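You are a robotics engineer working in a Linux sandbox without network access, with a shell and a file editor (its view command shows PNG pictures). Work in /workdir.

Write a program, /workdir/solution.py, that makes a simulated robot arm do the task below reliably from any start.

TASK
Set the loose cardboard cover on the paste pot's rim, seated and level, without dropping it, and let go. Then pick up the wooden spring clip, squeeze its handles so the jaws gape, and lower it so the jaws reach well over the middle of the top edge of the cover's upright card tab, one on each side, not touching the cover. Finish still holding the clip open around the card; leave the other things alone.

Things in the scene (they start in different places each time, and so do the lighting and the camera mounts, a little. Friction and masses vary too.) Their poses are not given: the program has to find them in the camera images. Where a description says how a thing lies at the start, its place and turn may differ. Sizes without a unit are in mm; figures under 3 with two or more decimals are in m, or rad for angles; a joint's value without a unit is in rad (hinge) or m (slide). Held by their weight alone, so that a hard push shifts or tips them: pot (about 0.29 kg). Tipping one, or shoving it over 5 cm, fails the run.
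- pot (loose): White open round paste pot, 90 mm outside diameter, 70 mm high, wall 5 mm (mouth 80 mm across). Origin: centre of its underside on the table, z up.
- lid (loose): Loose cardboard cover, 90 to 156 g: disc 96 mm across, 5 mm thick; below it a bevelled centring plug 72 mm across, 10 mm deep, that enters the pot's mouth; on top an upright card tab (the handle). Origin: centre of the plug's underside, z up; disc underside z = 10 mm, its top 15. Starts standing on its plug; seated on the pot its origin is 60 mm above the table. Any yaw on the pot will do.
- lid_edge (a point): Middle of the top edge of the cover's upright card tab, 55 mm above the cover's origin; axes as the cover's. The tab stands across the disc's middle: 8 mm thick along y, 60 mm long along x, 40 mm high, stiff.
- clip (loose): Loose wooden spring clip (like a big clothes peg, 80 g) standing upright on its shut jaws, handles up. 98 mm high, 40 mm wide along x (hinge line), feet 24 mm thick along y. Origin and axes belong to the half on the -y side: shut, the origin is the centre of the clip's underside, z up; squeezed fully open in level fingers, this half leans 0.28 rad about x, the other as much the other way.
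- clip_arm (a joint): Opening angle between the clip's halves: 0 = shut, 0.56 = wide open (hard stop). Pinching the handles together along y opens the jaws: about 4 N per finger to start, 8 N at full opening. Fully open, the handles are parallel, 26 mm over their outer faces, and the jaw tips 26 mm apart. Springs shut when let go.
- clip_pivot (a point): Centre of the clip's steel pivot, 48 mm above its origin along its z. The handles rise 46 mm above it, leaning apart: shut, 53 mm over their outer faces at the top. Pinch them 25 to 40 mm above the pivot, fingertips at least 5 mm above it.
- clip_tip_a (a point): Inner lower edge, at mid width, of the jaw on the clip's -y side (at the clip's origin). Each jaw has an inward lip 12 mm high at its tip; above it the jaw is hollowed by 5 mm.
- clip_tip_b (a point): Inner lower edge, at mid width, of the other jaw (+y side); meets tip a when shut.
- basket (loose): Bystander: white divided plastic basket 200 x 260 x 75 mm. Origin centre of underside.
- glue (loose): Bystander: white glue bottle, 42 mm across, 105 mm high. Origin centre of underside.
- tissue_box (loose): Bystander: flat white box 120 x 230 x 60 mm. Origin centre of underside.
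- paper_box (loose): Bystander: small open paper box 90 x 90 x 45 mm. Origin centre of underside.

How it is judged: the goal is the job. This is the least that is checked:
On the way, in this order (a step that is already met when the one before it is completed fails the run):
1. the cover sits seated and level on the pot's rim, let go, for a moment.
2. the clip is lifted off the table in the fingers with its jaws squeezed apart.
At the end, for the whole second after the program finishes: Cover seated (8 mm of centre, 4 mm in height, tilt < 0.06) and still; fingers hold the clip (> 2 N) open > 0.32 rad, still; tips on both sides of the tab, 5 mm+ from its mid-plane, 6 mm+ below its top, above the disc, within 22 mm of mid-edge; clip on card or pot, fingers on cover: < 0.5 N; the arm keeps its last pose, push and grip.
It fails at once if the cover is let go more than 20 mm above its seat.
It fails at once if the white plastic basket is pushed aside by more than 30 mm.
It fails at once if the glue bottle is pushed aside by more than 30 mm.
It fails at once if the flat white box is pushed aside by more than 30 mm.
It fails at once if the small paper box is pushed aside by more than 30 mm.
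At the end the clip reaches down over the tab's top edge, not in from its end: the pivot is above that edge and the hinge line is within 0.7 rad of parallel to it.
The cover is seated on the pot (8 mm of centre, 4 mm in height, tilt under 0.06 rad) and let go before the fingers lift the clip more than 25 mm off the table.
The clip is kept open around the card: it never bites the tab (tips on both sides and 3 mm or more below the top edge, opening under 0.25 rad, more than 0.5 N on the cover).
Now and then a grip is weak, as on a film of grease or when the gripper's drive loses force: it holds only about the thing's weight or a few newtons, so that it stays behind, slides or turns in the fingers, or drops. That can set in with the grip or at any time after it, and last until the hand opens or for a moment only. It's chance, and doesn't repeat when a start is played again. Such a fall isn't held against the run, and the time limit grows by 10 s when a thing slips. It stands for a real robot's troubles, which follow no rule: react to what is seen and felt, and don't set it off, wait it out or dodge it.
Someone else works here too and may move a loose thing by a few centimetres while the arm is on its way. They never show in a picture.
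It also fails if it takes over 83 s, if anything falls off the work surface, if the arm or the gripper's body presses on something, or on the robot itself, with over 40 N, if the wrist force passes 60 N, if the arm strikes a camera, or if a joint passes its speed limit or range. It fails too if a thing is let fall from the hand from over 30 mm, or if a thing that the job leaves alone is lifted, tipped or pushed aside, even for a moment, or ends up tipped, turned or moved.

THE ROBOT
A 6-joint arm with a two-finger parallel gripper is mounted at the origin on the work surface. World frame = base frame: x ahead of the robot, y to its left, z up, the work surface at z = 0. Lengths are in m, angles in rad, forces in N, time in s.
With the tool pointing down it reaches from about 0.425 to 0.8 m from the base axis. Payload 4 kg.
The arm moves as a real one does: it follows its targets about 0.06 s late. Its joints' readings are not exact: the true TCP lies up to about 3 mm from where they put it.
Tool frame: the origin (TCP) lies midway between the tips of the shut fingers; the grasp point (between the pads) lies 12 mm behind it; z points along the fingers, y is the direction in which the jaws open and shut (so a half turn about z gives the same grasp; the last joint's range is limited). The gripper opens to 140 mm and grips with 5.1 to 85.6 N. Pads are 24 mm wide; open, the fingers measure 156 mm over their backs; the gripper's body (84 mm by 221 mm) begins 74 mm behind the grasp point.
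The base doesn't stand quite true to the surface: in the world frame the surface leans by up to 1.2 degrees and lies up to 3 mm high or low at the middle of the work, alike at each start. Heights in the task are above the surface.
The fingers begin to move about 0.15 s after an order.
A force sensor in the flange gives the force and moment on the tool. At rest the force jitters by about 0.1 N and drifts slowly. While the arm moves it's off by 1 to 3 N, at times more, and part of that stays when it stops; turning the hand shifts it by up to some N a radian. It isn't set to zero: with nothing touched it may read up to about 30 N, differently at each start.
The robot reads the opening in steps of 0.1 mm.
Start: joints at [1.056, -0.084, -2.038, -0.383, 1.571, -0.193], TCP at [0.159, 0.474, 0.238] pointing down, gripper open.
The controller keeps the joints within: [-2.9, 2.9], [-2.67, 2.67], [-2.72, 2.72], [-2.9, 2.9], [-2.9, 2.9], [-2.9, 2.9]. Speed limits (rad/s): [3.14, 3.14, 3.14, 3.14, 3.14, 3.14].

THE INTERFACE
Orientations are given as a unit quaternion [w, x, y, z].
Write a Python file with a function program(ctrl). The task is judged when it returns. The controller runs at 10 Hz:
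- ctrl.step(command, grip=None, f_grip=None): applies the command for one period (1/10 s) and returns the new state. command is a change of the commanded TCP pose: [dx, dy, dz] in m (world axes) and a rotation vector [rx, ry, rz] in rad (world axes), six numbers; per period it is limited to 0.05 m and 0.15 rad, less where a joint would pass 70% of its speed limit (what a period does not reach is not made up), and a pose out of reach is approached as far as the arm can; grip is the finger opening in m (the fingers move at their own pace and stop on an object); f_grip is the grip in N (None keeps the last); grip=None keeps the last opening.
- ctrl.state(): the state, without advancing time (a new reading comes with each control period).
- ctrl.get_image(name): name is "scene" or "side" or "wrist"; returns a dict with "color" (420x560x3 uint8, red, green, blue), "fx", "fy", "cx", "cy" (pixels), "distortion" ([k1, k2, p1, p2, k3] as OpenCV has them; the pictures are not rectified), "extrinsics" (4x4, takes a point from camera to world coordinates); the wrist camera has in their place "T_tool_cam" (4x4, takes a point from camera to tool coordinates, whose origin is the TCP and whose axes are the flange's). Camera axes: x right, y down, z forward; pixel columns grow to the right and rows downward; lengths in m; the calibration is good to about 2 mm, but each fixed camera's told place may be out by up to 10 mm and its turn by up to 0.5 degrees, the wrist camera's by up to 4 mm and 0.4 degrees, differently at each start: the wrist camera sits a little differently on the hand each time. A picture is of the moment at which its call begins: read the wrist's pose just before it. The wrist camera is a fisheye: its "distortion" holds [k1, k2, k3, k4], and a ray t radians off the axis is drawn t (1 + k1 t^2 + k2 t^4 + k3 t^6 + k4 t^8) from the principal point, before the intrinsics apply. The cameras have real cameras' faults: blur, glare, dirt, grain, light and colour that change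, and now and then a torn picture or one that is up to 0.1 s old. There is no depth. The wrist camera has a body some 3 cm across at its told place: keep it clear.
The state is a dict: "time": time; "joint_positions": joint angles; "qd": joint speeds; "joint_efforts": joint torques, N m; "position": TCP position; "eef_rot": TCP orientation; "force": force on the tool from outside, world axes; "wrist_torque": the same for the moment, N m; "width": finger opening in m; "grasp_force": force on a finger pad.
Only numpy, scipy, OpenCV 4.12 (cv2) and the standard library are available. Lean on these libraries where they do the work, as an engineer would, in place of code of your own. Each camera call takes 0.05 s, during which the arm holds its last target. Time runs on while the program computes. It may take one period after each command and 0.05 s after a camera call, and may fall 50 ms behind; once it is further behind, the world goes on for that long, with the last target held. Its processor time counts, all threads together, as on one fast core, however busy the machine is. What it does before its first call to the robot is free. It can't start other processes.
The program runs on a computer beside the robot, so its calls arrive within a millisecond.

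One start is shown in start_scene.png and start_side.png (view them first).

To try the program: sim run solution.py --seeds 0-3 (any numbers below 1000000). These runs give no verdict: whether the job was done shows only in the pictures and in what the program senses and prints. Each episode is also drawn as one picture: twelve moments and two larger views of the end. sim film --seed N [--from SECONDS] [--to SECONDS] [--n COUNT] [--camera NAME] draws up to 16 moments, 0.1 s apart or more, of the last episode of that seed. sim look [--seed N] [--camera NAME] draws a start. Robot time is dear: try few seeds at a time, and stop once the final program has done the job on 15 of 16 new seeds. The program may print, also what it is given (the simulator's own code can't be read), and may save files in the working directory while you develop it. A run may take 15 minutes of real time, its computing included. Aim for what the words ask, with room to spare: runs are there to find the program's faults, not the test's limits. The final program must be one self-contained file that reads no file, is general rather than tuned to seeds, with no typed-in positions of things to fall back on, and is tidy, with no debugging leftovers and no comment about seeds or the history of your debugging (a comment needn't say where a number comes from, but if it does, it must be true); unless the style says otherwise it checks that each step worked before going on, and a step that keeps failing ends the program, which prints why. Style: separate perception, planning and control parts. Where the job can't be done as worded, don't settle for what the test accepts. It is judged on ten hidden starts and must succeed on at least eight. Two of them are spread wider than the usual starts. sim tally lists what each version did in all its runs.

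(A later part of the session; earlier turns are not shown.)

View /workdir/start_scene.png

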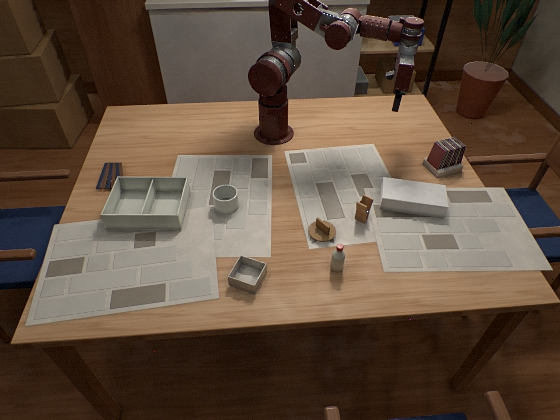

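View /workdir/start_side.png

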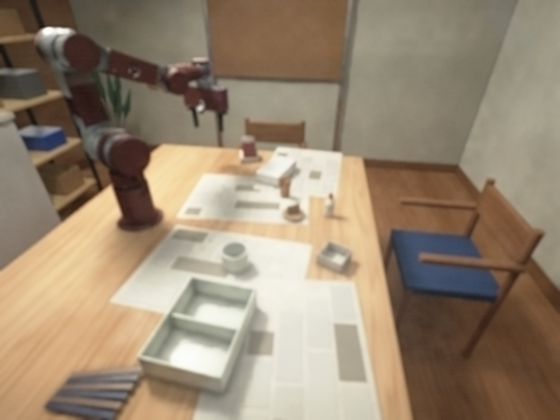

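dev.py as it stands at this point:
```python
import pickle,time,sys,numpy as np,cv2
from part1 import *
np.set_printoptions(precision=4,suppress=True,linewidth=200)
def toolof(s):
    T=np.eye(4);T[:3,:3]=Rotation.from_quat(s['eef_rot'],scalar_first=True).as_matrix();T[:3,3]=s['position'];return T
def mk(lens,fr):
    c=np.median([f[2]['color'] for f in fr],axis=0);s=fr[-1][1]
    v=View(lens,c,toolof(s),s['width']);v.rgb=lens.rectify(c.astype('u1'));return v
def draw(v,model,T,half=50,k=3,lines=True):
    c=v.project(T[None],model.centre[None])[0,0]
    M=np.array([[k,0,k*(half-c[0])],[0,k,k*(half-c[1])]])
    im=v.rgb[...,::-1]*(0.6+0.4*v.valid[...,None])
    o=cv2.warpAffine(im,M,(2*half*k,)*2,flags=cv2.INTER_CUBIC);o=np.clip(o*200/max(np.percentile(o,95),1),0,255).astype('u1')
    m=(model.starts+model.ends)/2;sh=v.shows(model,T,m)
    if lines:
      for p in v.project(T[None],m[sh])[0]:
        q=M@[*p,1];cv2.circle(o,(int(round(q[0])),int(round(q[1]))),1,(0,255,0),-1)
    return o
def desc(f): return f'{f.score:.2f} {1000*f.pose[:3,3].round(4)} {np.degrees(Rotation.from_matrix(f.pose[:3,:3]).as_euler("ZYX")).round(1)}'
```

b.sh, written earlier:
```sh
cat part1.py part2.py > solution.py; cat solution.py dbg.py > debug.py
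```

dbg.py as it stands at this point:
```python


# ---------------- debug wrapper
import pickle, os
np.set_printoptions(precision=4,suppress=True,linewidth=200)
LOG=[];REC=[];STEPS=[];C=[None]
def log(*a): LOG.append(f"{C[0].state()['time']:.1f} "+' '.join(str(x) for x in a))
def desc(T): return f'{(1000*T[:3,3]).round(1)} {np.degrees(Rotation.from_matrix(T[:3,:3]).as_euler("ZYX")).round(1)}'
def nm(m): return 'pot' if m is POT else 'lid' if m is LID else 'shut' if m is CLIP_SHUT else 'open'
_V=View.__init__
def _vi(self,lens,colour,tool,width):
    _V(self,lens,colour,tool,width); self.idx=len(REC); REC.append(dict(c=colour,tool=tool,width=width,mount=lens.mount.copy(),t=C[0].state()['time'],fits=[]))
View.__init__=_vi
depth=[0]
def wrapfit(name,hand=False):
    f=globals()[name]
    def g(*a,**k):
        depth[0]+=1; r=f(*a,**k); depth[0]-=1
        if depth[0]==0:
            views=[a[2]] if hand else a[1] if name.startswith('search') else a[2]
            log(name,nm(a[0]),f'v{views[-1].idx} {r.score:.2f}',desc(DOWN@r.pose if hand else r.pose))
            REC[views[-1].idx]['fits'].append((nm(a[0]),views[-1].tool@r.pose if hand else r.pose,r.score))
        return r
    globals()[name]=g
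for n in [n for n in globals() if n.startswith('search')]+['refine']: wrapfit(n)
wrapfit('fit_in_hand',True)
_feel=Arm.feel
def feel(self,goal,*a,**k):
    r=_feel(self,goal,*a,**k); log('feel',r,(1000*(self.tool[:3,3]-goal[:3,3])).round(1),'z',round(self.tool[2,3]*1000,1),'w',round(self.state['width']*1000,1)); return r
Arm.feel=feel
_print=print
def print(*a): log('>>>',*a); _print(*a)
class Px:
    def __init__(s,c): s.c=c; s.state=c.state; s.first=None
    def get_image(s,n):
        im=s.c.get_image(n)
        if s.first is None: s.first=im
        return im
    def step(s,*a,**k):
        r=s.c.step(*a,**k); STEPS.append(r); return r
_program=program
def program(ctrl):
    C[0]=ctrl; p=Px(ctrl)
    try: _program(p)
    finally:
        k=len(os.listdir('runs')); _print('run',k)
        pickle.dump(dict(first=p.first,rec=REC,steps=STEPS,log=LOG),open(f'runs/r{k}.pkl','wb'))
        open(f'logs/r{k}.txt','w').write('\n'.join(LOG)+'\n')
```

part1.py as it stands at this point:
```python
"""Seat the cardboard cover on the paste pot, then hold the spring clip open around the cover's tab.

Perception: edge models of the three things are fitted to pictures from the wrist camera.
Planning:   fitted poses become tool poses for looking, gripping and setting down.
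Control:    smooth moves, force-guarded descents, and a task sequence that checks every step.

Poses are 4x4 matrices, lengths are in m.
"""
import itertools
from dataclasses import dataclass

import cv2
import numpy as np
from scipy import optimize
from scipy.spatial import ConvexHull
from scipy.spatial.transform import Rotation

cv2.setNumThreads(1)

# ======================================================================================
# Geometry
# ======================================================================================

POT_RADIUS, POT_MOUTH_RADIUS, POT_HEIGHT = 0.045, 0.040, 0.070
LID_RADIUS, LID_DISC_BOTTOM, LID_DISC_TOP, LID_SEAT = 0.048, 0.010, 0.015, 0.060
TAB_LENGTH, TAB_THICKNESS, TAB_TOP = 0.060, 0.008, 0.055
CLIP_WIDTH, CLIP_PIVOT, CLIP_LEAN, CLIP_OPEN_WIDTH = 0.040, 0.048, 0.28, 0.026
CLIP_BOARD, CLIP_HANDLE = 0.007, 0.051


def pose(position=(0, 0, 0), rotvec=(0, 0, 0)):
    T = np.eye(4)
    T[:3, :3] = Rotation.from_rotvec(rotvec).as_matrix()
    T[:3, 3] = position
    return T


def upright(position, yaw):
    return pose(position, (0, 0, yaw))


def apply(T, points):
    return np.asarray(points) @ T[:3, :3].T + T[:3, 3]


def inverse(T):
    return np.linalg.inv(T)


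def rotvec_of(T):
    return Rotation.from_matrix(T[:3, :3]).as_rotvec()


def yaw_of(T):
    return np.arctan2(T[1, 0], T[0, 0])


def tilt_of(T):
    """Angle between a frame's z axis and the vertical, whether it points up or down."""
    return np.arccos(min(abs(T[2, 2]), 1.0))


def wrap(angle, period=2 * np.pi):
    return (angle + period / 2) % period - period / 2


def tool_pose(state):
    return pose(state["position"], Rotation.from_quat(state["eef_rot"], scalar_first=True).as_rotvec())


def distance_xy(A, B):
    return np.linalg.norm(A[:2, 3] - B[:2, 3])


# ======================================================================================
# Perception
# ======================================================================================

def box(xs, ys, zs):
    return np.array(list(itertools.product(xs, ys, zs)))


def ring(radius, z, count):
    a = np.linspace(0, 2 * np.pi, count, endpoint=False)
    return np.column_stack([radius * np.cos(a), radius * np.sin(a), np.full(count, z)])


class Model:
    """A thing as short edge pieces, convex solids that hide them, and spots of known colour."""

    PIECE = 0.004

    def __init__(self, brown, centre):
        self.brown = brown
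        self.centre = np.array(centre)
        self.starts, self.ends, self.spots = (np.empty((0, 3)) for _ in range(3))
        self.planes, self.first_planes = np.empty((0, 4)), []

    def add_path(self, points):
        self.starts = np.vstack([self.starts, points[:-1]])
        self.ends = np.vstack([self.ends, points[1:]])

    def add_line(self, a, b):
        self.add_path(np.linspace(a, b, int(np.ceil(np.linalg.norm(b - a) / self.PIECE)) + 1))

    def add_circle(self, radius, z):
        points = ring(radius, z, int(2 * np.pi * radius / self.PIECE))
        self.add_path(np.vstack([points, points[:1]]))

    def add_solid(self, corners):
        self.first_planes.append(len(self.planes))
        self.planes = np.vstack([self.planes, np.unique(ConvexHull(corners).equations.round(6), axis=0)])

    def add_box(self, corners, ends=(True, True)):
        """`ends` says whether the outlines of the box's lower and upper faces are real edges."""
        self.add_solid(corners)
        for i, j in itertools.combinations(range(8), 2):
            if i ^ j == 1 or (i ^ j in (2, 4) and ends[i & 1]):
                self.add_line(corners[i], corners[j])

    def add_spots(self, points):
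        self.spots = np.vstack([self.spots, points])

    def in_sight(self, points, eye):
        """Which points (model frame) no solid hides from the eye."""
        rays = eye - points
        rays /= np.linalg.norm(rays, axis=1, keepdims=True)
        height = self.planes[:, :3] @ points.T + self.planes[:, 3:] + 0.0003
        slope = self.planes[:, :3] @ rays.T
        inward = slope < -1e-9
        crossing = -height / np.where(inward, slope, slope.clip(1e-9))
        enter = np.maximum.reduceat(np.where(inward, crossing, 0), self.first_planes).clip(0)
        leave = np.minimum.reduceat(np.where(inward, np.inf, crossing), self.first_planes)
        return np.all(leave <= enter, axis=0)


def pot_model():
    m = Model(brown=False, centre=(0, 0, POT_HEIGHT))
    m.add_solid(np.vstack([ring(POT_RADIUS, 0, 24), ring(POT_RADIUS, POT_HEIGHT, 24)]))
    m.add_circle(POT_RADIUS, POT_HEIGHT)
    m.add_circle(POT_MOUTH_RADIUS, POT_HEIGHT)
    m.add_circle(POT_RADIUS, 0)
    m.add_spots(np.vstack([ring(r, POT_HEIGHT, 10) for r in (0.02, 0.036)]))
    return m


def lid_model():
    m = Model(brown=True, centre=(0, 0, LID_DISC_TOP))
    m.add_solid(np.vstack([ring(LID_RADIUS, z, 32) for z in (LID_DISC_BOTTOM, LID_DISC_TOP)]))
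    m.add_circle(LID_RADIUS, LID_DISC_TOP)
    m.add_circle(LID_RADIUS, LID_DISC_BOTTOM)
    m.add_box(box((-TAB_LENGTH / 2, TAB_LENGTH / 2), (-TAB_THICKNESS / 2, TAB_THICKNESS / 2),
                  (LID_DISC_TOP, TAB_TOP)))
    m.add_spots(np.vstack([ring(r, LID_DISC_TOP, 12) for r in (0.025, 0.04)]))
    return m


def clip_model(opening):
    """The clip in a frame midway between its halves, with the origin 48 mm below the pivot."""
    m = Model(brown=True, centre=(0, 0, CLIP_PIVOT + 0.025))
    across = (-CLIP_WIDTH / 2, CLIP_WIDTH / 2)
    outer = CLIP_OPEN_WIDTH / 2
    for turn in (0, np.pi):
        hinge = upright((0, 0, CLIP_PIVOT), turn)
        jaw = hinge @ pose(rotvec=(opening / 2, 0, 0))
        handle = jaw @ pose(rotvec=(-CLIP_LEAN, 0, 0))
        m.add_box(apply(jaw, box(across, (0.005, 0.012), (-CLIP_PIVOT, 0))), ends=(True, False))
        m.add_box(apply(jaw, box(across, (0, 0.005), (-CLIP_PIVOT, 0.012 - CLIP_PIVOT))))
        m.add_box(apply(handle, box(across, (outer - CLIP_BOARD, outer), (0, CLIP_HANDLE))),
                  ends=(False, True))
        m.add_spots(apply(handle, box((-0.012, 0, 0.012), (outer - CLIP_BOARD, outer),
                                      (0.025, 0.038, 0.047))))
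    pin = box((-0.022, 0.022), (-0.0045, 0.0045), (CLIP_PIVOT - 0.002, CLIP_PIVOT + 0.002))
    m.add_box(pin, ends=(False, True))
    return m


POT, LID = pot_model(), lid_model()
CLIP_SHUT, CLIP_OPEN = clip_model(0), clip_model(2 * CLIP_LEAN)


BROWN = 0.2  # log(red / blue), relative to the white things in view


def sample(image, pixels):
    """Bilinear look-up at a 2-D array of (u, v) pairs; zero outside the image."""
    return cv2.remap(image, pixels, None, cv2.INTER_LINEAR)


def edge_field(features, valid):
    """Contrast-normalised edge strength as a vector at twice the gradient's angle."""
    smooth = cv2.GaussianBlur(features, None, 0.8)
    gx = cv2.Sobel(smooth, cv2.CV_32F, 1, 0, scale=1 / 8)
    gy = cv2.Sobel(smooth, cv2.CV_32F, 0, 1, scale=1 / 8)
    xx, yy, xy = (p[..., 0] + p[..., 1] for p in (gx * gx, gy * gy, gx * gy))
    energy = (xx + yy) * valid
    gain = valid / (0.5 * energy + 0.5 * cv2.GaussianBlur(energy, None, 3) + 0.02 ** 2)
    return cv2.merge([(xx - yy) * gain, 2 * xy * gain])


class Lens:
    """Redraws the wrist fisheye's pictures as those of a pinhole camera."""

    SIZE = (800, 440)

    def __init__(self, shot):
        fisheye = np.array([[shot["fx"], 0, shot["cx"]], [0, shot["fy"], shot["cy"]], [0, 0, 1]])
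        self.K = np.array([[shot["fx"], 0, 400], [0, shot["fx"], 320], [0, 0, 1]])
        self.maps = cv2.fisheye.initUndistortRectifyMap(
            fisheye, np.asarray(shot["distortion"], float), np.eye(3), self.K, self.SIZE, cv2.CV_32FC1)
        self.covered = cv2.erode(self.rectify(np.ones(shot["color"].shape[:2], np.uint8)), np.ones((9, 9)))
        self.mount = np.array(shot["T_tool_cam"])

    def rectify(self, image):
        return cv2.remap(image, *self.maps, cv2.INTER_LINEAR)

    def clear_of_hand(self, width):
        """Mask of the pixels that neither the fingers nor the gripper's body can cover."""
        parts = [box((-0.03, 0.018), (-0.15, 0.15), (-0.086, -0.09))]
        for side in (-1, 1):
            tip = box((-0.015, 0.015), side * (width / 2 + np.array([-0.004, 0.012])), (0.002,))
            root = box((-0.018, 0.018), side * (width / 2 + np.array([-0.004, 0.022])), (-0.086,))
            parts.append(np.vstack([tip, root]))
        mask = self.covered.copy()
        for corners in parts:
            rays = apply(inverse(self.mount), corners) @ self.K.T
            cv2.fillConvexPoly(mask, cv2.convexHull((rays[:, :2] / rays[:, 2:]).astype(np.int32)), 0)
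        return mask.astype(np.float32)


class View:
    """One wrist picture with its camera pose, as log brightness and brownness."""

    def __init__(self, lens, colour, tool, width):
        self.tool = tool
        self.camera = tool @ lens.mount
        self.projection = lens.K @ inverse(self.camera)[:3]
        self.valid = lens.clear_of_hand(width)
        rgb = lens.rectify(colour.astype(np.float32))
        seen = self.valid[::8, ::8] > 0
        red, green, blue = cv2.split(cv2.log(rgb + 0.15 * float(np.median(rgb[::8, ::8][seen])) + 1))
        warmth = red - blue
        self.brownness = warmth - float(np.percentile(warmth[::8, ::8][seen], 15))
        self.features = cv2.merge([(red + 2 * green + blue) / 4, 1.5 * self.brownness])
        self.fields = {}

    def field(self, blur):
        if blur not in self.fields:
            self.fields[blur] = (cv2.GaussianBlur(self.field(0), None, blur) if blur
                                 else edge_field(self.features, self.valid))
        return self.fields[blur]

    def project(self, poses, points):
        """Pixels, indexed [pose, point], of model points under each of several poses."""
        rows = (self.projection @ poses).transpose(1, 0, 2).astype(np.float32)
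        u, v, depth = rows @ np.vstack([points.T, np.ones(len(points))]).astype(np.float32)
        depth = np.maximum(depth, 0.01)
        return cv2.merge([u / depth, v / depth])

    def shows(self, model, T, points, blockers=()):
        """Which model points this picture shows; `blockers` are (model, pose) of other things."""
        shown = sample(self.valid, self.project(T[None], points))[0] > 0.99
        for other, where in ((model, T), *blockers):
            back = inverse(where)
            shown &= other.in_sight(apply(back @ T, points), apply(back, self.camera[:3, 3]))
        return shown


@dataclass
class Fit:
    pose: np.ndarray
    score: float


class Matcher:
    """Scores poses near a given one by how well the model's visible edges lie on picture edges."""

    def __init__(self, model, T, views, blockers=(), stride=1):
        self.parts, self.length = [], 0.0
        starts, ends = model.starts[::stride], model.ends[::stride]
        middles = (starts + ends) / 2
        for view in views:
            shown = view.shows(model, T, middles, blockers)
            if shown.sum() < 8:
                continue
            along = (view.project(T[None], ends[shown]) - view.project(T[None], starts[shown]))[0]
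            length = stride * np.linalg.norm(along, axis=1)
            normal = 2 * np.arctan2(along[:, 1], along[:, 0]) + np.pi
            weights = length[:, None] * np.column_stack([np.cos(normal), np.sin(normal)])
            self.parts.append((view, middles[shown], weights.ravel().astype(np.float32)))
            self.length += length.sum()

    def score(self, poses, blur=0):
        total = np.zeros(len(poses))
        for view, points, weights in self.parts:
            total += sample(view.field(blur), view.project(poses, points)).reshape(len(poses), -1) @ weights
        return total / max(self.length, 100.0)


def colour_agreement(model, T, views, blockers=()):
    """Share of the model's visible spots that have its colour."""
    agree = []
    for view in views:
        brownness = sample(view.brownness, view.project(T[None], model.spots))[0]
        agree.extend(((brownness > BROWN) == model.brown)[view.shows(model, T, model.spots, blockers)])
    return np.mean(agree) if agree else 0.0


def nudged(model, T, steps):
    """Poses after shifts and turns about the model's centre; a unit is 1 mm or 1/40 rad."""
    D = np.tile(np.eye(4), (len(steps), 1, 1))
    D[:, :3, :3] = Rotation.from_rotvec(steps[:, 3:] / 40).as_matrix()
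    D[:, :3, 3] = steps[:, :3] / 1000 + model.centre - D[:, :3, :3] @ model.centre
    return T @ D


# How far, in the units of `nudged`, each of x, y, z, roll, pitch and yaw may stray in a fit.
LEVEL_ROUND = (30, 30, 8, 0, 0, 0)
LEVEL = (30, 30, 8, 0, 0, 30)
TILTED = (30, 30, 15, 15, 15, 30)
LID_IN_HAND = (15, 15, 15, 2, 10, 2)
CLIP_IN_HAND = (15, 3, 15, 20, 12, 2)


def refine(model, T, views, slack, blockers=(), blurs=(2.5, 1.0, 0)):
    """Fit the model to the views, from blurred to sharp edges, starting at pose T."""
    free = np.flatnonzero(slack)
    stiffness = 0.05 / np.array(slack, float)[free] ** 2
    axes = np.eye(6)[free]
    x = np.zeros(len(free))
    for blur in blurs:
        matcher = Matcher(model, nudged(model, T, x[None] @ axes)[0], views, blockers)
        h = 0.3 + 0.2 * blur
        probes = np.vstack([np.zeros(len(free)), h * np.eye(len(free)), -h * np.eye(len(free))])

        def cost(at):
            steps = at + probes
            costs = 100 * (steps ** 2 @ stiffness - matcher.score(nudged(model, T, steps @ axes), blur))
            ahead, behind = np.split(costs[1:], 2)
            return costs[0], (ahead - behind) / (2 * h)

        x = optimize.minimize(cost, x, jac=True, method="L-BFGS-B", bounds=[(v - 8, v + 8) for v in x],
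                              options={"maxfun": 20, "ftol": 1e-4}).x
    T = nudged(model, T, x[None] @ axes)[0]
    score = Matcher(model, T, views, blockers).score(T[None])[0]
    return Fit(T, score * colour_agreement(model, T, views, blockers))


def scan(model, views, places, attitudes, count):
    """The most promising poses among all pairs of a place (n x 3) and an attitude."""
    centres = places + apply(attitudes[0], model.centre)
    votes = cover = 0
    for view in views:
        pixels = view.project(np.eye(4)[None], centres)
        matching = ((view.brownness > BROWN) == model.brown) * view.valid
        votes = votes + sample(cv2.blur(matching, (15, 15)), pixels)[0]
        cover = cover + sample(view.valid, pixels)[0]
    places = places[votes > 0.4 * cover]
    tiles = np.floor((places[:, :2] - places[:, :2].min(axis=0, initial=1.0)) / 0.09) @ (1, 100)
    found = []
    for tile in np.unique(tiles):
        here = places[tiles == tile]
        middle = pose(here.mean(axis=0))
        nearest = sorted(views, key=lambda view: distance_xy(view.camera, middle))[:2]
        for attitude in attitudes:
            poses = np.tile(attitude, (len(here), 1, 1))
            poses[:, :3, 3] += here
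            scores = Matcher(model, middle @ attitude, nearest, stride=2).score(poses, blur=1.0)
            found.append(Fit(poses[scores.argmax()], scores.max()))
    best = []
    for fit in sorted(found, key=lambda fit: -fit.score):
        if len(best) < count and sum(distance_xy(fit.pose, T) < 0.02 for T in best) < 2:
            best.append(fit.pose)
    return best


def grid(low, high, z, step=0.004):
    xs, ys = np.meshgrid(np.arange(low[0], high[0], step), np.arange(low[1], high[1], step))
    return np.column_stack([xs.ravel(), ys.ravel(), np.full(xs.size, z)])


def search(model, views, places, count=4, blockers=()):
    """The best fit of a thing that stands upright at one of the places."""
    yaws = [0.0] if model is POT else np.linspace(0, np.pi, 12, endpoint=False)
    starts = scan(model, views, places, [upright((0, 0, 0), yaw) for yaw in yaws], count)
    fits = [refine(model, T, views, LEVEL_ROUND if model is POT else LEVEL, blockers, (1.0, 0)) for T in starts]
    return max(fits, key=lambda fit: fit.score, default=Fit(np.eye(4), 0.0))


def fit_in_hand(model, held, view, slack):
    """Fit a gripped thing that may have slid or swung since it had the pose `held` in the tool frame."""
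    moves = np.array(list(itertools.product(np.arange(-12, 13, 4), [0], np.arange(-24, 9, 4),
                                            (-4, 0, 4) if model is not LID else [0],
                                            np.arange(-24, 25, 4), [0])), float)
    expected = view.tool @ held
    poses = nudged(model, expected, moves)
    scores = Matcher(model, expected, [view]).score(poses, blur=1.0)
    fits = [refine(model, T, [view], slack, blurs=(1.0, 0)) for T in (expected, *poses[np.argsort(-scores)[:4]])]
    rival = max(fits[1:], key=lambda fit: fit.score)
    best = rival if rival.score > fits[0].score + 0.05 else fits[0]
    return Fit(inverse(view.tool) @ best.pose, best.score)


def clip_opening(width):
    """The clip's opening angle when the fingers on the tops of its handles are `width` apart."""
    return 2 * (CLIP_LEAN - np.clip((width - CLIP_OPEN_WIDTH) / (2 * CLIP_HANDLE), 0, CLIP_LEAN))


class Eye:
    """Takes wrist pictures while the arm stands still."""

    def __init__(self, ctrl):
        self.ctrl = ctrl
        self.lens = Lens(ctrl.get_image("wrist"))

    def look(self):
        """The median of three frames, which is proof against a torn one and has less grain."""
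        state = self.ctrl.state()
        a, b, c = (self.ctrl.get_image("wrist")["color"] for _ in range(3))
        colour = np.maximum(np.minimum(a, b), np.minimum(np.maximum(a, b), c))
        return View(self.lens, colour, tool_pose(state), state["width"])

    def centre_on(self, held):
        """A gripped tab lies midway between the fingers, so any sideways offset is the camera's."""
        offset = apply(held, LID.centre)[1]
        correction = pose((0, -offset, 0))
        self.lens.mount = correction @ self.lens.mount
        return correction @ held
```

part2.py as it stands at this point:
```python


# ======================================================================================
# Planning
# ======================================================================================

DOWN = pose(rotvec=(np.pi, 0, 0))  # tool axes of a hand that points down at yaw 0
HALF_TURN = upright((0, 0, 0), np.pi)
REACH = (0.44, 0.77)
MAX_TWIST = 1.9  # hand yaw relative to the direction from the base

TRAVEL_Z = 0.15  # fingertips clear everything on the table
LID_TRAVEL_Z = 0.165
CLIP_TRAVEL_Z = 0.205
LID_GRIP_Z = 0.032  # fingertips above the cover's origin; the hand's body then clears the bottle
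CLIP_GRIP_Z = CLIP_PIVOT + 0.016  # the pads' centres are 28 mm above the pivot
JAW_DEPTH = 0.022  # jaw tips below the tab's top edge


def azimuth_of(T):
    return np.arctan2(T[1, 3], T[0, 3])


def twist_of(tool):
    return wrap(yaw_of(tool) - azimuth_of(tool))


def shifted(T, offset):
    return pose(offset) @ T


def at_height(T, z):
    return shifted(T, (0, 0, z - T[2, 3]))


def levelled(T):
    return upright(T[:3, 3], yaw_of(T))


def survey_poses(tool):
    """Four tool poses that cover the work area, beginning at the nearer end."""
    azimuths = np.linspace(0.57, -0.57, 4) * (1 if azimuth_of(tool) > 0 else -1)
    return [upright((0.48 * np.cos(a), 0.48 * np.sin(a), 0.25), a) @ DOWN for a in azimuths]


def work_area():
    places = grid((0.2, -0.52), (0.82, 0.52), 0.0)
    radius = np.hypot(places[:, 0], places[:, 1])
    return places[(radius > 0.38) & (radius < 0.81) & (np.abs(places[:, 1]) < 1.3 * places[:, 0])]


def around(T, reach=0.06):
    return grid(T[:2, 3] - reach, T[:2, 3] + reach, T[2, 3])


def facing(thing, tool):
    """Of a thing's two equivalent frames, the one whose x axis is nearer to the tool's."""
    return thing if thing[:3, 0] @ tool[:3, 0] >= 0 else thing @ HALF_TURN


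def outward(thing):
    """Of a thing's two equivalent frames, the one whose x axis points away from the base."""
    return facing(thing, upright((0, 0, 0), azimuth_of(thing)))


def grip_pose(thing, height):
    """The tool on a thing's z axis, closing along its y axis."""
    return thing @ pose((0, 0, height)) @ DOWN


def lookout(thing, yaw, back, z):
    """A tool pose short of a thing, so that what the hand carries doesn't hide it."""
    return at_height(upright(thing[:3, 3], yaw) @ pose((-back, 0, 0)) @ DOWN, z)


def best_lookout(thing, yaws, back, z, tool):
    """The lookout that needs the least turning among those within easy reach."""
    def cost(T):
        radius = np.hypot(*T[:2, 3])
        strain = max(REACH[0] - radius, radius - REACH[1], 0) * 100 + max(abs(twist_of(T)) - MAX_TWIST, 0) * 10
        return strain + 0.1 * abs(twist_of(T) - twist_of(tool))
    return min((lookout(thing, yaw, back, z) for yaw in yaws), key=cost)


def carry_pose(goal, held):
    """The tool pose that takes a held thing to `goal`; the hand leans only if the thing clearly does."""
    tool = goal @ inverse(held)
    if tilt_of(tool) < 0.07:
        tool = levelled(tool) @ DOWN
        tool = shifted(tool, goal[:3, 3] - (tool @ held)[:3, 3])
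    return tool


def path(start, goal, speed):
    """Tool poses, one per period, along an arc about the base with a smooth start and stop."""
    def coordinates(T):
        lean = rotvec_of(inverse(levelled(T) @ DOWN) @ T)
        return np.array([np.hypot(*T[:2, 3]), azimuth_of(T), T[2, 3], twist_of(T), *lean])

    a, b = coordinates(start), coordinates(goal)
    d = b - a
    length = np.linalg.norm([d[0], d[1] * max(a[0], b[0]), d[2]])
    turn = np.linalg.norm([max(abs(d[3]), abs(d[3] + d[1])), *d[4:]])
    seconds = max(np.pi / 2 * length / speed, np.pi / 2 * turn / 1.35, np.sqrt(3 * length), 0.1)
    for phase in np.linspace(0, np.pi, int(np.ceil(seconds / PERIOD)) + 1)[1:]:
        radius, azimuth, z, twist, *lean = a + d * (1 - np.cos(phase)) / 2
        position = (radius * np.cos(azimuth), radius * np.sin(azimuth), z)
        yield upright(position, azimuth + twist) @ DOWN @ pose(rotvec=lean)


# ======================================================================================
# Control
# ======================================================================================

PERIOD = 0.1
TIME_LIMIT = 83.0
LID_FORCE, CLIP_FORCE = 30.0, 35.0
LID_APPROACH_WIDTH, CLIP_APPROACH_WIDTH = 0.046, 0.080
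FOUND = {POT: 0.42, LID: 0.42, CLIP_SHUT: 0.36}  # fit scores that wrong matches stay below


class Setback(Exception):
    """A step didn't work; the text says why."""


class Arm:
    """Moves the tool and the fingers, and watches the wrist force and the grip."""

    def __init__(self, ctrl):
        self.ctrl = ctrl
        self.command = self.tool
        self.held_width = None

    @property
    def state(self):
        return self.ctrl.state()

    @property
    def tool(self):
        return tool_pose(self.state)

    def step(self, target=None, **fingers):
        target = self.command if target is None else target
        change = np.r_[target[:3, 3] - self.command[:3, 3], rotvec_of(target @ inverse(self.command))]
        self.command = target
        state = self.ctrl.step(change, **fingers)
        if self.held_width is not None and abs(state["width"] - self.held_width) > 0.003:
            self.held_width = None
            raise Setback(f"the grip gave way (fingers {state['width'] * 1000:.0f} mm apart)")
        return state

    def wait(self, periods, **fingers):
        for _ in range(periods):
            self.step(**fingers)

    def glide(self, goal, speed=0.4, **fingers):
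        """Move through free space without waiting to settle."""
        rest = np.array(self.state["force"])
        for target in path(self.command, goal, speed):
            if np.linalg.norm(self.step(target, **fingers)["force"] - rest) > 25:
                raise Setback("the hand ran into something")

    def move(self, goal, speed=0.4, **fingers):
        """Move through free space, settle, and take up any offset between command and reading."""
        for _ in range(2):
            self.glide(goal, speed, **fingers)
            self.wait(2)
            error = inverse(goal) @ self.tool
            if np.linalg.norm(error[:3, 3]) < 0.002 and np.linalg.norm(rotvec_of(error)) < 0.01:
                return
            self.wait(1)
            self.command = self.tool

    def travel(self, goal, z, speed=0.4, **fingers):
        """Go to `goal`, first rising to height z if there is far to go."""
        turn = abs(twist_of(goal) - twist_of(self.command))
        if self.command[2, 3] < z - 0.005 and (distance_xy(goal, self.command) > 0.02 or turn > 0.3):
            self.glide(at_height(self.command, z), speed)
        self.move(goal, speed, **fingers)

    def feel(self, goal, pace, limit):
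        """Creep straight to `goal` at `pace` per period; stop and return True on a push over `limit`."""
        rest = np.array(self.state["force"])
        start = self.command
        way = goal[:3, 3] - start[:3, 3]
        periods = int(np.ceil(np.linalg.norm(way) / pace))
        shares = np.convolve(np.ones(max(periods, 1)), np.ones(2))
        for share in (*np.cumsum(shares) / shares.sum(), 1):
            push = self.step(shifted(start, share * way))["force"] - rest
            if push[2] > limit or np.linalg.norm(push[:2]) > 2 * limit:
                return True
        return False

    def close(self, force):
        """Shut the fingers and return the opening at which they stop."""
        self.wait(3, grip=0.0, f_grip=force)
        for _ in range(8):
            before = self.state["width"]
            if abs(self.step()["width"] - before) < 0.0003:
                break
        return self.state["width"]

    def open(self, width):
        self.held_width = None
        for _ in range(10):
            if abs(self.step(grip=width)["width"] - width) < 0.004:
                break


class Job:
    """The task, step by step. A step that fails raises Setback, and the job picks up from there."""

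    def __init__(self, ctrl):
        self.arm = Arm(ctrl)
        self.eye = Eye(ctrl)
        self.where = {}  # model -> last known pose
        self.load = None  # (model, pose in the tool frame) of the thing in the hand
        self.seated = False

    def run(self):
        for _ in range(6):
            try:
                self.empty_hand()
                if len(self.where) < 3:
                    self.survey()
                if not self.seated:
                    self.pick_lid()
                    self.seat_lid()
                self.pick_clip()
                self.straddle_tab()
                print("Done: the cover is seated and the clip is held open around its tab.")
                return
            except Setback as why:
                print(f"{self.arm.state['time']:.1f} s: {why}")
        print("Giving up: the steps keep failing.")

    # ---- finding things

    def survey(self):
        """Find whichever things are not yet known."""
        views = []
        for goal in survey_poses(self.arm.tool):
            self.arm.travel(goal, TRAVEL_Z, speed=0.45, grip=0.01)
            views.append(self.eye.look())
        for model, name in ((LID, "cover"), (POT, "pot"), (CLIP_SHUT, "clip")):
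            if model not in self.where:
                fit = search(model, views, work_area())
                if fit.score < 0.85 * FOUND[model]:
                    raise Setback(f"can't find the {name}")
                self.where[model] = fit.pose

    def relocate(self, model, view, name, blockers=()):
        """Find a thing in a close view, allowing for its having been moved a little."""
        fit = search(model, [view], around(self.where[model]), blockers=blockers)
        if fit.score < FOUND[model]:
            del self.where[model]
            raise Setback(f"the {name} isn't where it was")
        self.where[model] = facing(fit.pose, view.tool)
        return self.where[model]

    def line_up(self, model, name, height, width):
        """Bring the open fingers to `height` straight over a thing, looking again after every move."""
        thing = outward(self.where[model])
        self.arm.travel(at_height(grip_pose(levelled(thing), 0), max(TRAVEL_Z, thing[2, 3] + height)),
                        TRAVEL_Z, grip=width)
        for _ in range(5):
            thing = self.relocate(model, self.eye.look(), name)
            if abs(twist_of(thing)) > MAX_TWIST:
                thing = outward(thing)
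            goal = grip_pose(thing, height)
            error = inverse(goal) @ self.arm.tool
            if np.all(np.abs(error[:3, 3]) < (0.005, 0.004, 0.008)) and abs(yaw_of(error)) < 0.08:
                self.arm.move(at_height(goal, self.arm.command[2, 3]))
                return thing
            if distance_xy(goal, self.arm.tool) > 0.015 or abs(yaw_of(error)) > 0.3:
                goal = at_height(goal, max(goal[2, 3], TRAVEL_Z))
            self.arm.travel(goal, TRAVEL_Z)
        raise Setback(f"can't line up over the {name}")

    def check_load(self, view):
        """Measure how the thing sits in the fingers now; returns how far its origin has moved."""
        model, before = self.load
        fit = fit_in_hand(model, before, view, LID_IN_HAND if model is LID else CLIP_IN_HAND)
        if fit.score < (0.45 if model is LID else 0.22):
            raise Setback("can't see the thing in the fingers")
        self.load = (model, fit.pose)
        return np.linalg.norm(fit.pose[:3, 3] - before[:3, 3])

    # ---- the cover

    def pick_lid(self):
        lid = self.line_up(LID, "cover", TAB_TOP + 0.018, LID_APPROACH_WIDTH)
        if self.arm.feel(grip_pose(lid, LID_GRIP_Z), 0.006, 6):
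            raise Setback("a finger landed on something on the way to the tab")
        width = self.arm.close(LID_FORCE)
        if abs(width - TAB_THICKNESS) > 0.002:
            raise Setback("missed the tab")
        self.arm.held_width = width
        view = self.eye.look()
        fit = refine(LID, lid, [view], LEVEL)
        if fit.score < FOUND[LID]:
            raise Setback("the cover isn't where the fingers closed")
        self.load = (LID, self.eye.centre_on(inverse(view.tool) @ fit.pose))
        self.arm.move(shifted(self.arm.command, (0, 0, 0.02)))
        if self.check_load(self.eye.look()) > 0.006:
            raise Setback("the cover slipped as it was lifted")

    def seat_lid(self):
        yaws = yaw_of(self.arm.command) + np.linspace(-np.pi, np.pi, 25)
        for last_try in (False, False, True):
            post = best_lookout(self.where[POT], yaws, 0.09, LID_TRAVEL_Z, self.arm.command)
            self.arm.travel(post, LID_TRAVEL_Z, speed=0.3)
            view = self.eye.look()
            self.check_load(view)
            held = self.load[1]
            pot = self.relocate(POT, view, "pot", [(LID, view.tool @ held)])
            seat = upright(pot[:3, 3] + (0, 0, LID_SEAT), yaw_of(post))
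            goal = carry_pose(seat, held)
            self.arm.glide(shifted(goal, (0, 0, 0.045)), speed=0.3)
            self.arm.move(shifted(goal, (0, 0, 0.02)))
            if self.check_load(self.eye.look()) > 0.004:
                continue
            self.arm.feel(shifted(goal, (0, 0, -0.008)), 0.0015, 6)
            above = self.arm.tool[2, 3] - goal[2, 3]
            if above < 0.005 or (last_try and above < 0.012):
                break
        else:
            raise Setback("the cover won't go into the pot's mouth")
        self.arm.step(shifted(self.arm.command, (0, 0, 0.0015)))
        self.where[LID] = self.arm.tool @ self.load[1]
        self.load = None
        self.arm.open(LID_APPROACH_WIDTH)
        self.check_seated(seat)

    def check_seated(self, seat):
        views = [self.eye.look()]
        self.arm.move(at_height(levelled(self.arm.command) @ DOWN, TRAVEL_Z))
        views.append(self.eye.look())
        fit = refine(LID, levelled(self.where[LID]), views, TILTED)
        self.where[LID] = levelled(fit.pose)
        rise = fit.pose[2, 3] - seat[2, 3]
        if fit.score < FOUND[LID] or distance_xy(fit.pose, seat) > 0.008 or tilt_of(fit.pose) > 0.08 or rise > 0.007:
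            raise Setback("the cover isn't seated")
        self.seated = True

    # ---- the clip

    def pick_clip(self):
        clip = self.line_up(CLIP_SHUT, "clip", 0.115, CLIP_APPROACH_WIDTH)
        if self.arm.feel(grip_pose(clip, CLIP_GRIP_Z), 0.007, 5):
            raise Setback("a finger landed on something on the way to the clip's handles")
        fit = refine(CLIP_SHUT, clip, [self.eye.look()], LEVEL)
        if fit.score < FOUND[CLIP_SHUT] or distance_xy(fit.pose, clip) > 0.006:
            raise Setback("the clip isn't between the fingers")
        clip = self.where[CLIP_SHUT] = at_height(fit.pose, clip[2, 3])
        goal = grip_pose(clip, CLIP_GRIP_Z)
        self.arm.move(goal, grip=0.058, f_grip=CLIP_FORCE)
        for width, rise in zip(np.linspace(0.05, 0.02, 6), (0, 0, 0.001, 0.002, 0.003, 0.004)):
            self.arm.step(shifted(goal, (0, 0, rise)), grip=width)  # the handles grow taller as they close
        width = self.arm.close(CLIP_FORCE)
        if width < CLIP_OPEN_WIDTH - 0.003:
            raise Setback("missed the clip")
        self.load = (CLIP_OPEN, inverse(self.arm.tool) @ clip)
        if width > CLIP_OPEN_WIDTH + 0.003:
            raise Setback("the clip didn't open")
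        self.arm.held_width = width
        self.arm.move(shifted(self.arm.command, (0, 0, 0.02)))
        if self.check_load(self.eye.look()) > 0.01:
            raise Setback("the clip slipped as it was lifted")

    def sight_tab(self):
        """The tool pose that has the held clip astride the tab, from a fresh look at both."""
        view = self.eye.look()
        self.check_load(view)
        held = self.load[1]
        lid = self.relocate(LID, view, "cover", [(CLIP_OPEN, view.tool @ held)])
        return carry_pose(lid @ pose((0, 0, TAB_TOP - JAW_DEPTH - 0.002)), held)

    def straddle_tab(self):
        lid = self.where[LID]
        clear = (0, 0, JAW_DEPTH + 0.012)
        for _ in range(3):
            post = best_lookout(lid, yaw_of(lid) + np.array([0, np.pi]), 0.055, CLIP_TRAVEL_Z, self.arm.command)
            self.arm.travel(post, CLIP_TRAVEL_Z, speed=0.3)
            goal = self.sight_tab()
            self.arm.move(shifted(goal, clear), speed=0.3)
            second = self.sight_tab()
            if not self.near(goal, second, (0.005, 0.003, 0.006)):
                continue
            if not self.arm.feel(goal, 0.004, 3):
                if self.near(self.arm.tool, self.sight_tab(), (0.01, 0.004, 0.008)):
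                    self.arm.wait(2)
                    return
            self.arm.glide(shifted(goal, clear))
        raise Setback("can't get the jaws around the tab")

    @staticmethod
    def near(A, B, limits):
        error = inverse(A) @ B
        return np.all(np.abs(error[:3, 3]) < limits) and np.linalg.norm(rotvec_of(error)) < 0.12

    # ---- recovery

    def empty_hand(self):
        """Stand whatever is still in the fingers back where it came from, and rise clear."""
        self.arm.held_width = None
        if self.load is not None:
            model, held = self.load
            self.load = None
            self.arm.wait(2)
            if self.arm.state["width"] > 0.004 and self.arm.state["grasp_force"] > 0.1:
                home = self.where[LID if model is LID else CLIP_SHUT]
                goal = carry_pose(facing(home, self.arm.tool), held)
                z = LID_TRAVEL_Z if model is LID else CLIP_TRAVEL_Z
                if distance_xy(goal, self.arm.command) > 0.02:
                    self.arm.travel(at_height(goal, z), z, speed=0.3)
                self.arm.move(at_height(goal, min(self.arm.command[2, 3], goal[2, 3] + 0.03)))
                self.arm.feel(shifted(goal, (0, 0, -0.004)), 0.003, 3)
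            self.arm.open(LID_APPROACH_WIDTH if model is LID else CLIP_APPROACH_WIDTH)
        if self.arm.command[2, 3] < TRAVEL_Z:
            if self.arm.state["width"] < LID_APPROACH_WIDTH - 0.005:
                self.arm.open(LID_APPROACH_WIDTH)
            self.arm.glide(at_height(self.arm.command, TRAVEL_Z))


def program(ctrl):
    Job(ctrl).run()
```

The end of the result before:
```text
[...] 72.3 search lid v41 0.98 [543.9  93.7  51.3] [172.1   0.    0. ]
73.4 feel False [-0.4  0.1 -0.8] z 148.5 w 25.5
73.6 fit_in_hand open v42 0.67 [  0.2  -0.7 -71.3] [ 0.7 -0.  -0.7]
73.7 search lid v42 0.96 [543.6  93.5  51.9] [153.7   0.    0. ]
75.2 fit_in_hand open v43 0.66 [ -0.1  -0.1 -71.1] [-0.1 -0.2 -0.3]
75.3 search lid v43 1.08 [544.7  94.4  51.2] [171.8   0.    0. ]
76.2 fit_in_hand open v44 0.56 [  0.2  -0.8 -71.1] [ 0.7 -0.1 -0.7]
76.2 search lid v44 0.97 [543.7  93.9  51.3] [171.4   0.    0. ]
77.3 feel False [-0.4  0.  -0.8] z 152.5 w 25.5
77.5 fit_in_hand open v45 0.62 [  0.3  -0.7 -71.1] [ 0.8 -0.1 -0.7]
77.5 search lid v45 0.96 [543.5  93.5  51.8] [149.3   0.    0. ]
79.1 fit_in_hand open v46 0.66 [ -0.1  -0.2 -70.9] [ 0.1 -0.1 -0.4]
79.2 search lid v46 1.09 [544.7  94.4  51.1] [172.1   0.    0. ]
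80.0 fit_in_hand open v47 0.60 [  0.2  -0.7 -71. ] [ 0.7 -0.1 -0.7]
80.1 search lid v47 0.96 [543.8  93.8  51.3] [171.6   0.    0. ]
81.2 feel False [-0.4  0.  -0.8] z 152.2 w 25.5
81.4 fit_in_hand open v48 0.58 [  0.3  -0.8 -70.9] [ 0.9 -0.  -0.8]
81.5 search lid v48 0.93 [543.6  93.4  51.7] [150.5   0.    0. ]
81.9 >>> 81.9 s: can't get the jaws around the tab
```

```bash
cd /workdir; cat > show.py <<'E'
from dev import *
M=dict(pot=POT,lid=LID,shut=CLIP_SHUT,open=CLIP_OPEN)
def load(k): return pickle.load(open(f'runs/r{k}.pkl','rb'))
def view(d,i):
    lens=d.setdefault('lens',None) or Lens(d['first']);d['lens']=lens;r=d['rec'][i];lens.mount=r['mount']
    v=View(lens,r['c'],r['tool'],r['width']);v.rgb=lens.rectify(r['c']);return v
if __name__=='__main__':
    T=[]
    for a in sys.argv[1:]:
        k,ii=a.split(':');d=load(k)
        for i in map(int,ii.split(',')):
            v=view(d,i);im=v.rgb[...,::-1]*(0.7+0.3*v.valid[...,None]);z=2
            x0,y0,w=300,220,200
            o=cv2.resize(im[y0:y0+w,x0:x0+w],None,fx=z,fy=z,interpolation=cv2.INTER_CUBIC);o=np.clip(o*210/np.percentile(o,95),0,255).astype('u1')
            for n,P,s in d['rec'][i]['fits']:
                m=M.get(n,CLIP_OPEN);p=(m.starts+m.ends)/2
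                sh=v.shows(m,P,p)
                if sh.any():
                  for q in v.project(P[None],p[sh])[0]:
                    q=(q-(x0,y0)+.5)*z-.5;cv2.circle(o,(int(round(q[0])),int(round(q[1]))),1,(0,255,0) if n!='lid' else (255,255,0),-1)
            cv2.putText(o,f"{k}:{i} t={d['rec'][i]['t']:.1f}",(5,15),0,.5,(0,0,255));T.append(o)
    while len(T)%4:T.append(T[0]*0)
    cv2.imwrite('m.png',np.vstack([np.hstack(T[i:i+4]) for i in range(0,len(T),4)]))
E
python3 show.py 0:17,34,35,38 1:14,15,20,29
cat > touch.py <<'E'
exec_=None
E
cat solution.py > touch.py; cat >> touch.py <<'E'
def program(ctrl):
    a=Arm(ctrl)
    for x,y in [(.45,.19),(.66,.2),(.55,-.03),(.43,-.2),(.67,-.17)]:
        T=upright((x,y,.15),np.arctan2(y,x))@DOWN
        a.travel(T,.15,grip=0.)
        if (x,y)==(.66,.2): continue
        a.move(at_height(T,.012 if x<.66 else .012)); r=a.feel(at_height(T,-.015),.001,2); print(x,y,r,a.tool[:3,3])
E
sed -i 's/(.45,.19),(.66,.2),(.55,-.03),(.43,-.2),(.67,-.17)/(.45,.19),(.58,.16),(.52,-.0),(.42,-.19),(.64,-.12)/' touch.py; sim run touch.py --seeds 1
```

View /workdir/m.png

```text
seed 1: stopped at 13.20 s: the program stopped with an error, or used up its computing time (13.2 s)
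  peaks (forces smoothed over 0.04 s; joint_speed as a share of its limit): {'wrist_N': 29.45, 'joint_speed': 0.45}
  printed:
    Traceback (most recent call last):
      File "/workdir/touch.py", line 860, in program
        a.travel(T,.15,grip=0.)
        ~~~~~~~~^^^^^^^^^^^^^^^
      File "/workdir/touch.py", line 606, in travel
        self.glide(at_height(self.command, z), speed)
        ~~~~~~~~~~^^^^^^^^^^^^^^^^^^^^^^^^^^^^^^^^^^^
      File "/workdir/touch.py", line 589, in glide
        raise Setback("the hand ran into something")
    program.Setback: the hand ran into something
    0.45 0.19 True [ 0.45044214  0.19002849 -0.00117678]
    0.58 0.16 True [ 0.58044966  0.16001848 -0.00220423]
    0.52 -0.0 True [ 5.20460476e-01 -2.28609236e-05 -1.80878460e-03]
seed 1 drawn, picture: /workdir/pics/film_17_1.png
1 run
```

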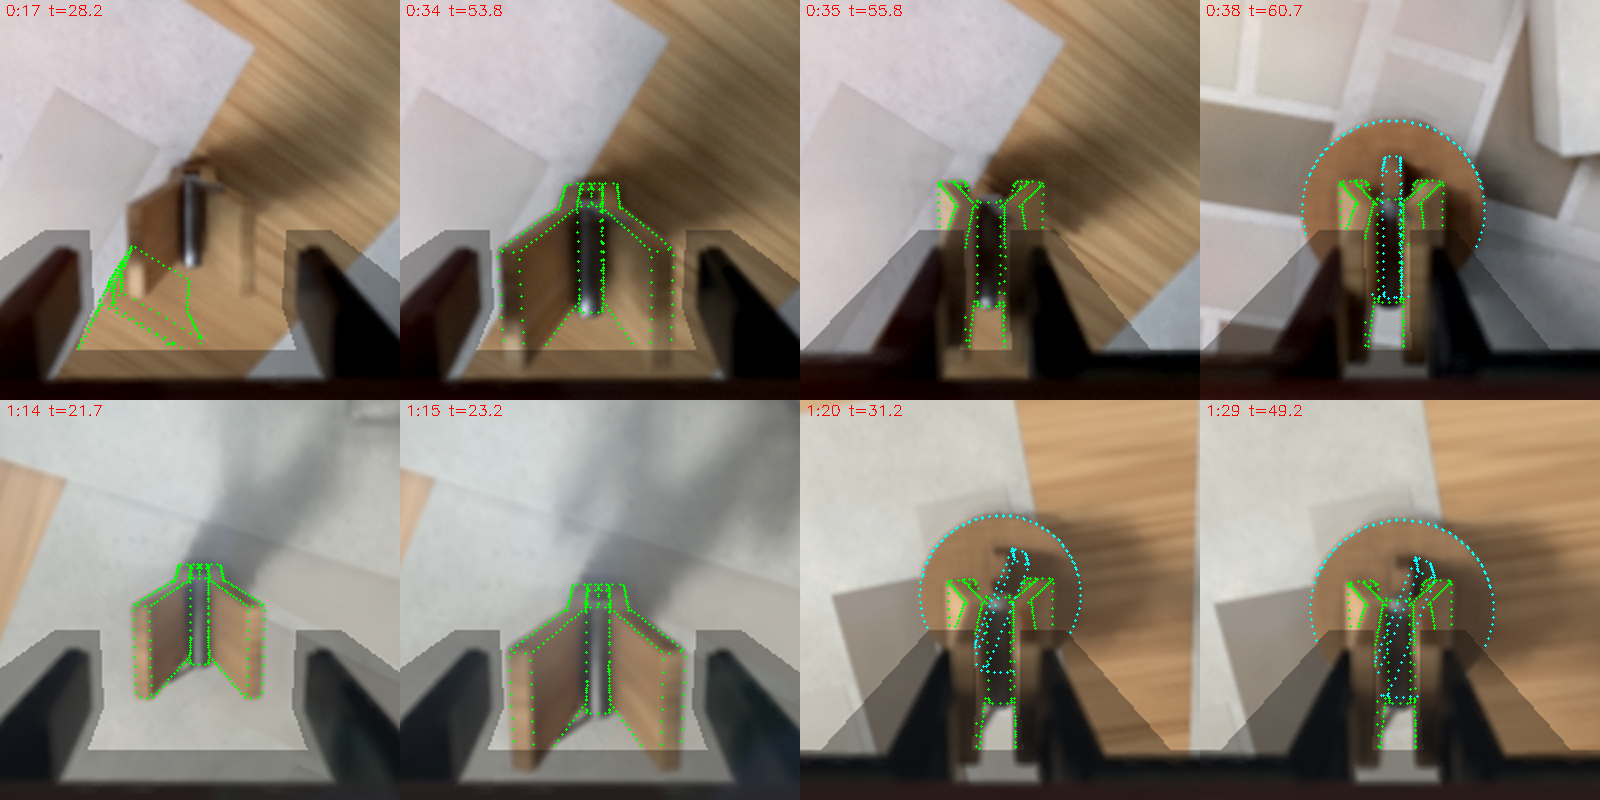

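```bash
cd /workdir; python3 - <<'E'
s=open('part1.py').read()
a=s.index('def search(');b=s.index('def fit_in_hand')
s=s[:a]+'''def share_in_view(model, T, views):
    """The largest share of the thing's edges that one picture has inside its frame and off the hand."""
    return max(sample(view.valid, view.project(T[None], model.starts)).mean() for view in views)


def search(model, views, places, blockers=(), last_seen=None):
    """The best fit of a thing that stands upright at one of the places, or where it was last seen."""
    yaws = [0.0] if model is POT else np.linspace(0, np.pi, 12, endpoint=False)
    starts = scan(model, views, places, [upright((0, 0, 0), yaw) for yaw in yaws], 4)
    best, best_rank = Fit(np.eye(4), 0.0), 0.0
    for T in starts + ([] if last_seen is None else [last_seen]):
        fit = refine(model, T, views, LEVEL_ROUND if model is POT else LEVEL, blockers, (1.0, 0))
        fit.score *= min(1.0, share_in_view(model, fit.pose, views) / 0.75)
        rank = fit.score * (1.03 if T is last_seen else 1.0)
        if rank > best_rank:
            best, best_rank = fit, rank
    return best


'''+s[b:]
s=s.replace("LID_IN_HAND =","KNOWN_YAW = (30, 30, 8, 0, 0, 1)\nLID_IN_HAND =")
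open('part1.py','w').write(s)
s=open('part2.py').read()
s=s.replace("around(self.where[model]), blockers=blockers)","around(self.where[model]), blockers, self.where[model])")
s=s.replace('''            if push[2] > limit or np.linalg.norm(push[:2]) > 2 * limit:
                return True''','''            if push[2] > limit or np.linalg.norm(push[:2]) > 2 * limit:
                self.step(at_height(self.command, self.tool[2, 3]))
                return True''').replace("stop and return True on a push over `limit`","on a push over `limit`, ease off and return True")
s=s.replace("        self.arm.step(shifted(self.arm.command, (0, 0, 0.0015)))\n","")
s=s.replace("LID_GRIP_Z), 0.006, 6)","LID_GRIP_Z), 0.003, 4)").replace("CLIP_GRIP_Z), 0.007, 5)","CLIP_GRIP_Z), 0.004, 4)")
s=s.replace("CLIP_PIVOT + 0.016  # the pads' centres are 28 mm","CLIP_PIVOT + 0.020  # the grasp point is then 32 mm")
a=s.index('    def sight_tab');b=s.index('    @staticmethod')
s=s[:a]+'''    def sight_tab(self, from_above):
        """The tool pose that has the held clip astride the tab, from a fresh look at both.

        From above the clip hides most of the tab, so the look only confirms the cover's place.
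        """
        view = self.eye.look()
        self.check_load(view)
        held = self.load[1]
        blockers = [(CLIP_OPEN, view.tool @ held)]
        if from_above:
            fit = refine(LID, self.where[LID], [view], KNOWN_YAW, blockers)
            if fit.score < FOUND[LID]:
                return None
            lid = fit.pose
        else:
            lid = self.relocate(LID, view, "cover", blockers)
        return carry_pose(lid @ pose((0, 0, TAB_TOP - JAW_DEPTH - 0.002)), held)

    def straddle_tab(self):
        clear = (0, 0, JAW_DEPTH + 0.012)
        for _ in range(3):
            lid = self.where[LID]
            post = best_lookout(lid, yaw_of(lid) + np.array([0, np.pi]), 0.055, CLIP_TRAVEL_Z, self.arm.command)
            self.arm.travel(post, CLIP_TRAVEL_Z, speed=0.3)
            goal = self.sight_tab(from_above=False)
            self.arm.move(shifted(goal, clear), speed=0.3)
            if not self.near(goal, self.sight_tab(from_above=True), (0.006, 0.003, 0.008)):
                continue
            if not self.arm.feel(goal, 0.003, 3):
                if self.near(self.arm.tool, self.sight_tab(from_above=True), (0.01, 0.004, 0.009)):
                    self.arm.wait(2)
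                    return
            self.arm.glide(shifted(goal, clear))
        raise Setback("can't get the jaws around the tab")

'''+s[b:]
s=s.replace('''limits):
        error = inverse(A) @ B''','''limits):
        if B is None:
            return False
        error = inverse(A) @ B''')
open('part2.py','w').write(s)
E
sh b.sh; sim run debug.py --seeds 2-9 | grep -v -e drawn -e printed
```

```text
seed 2: ran (33.5 s, 1.35 s of it while the program computed)
  peaks (forces smoothed over 0.04 s; joint_speed as a share of its limit): {'wrist_N': 9.56, 'joint_speed': 0.33}; upsets: ['lid was moved 19 mm at 7.9 s']
    Done: the cover is seated and the clip is held open around its tab.
    run 2
seed 3: ran (35.43 s, 1.33 s of it while the program computed)
  peaks (forces smoothed over 0.04 s; joint_speed as a share of its limit): {'wrist_N': 11.05, 'joint_speed': 0.43}; upsets: ['lid was moved 25 mm at 4.6 s']
    Done: the cover is seated and the clip is held open around its tab.
    run 4
seed 4: ran (34.45 s, 1.25 s of it while the program computed)
  peaks (forces smoothed over 0.04 s; joint_speed as a share of its limit): {'wrist_N': 7.09, 'joint_speed': 0.42}
    Done: the cover is seated and the clip is held open around its tab.
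    run 3
seed 5: ran (35.84 s, 1.34 s of it while the program computed)
  peaks (forces smoothed over 0.04 s; joint_speed as a share of its limit): {'wrist_N': 11.54, 'joint_speed': 0.4}
    Done: the cover is seated and the clip is held open around its tab.
    run 5
seed 6: ran (37.68 s, 1.38 s of it while the program computed)
  peaks (forces smoothed over 0.04 s; joint_speed as a share of its limit): {'wrist_N': 7.08, 'joint_speed': 0.33}
    Done: the cover is seated and the clip is held open around its tab.
    run 7
seed 7: ran (63.37 s, 1.67 s of it while the program computed)
  peaks (forces smoothed over 0.04 s; joint_speed as a share of its limit): {'wrist_N': 14.7, 'joint_speed': 0.37}
    12.6 s: the cover slipped as it was lifted
    19.9 s: the cover slipped as it was lifted
    27.0 s: the cover slipped as it was lifted
    34.4 s: the cover slipped as it was lifted
    Done: the cover is seated and the clip is held open around its tab.
    run 9
seed 8: ran (34.09 s, 1.24 s of it while the program computed)
  peaks (forces smoothed over 0.04 s; joint_speed as a share of its limit): {'wrist_N': 7.85, 'joint_speed': 0.37}; upsets: ['lid was moved 16 mm at 8.4 s']
    Done: the cover is seated and the clip is held open around its tab.
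    run 6
seed 9: ran (40.98 s, 1.43 s of it while the program computed)
  peaks (forces smoothed over 0.04 s; joint_speed as a share of its limit): {'wrist_N': 6.58, 'joint_speed': 0.35}; upsets: ['lid was moved 22 mm at 7.7 s']
    13.8 s: the cover slipped as it was lifted
    Done: the cover is seated and the clip is held open around its tab.
    run 8
8 run
```

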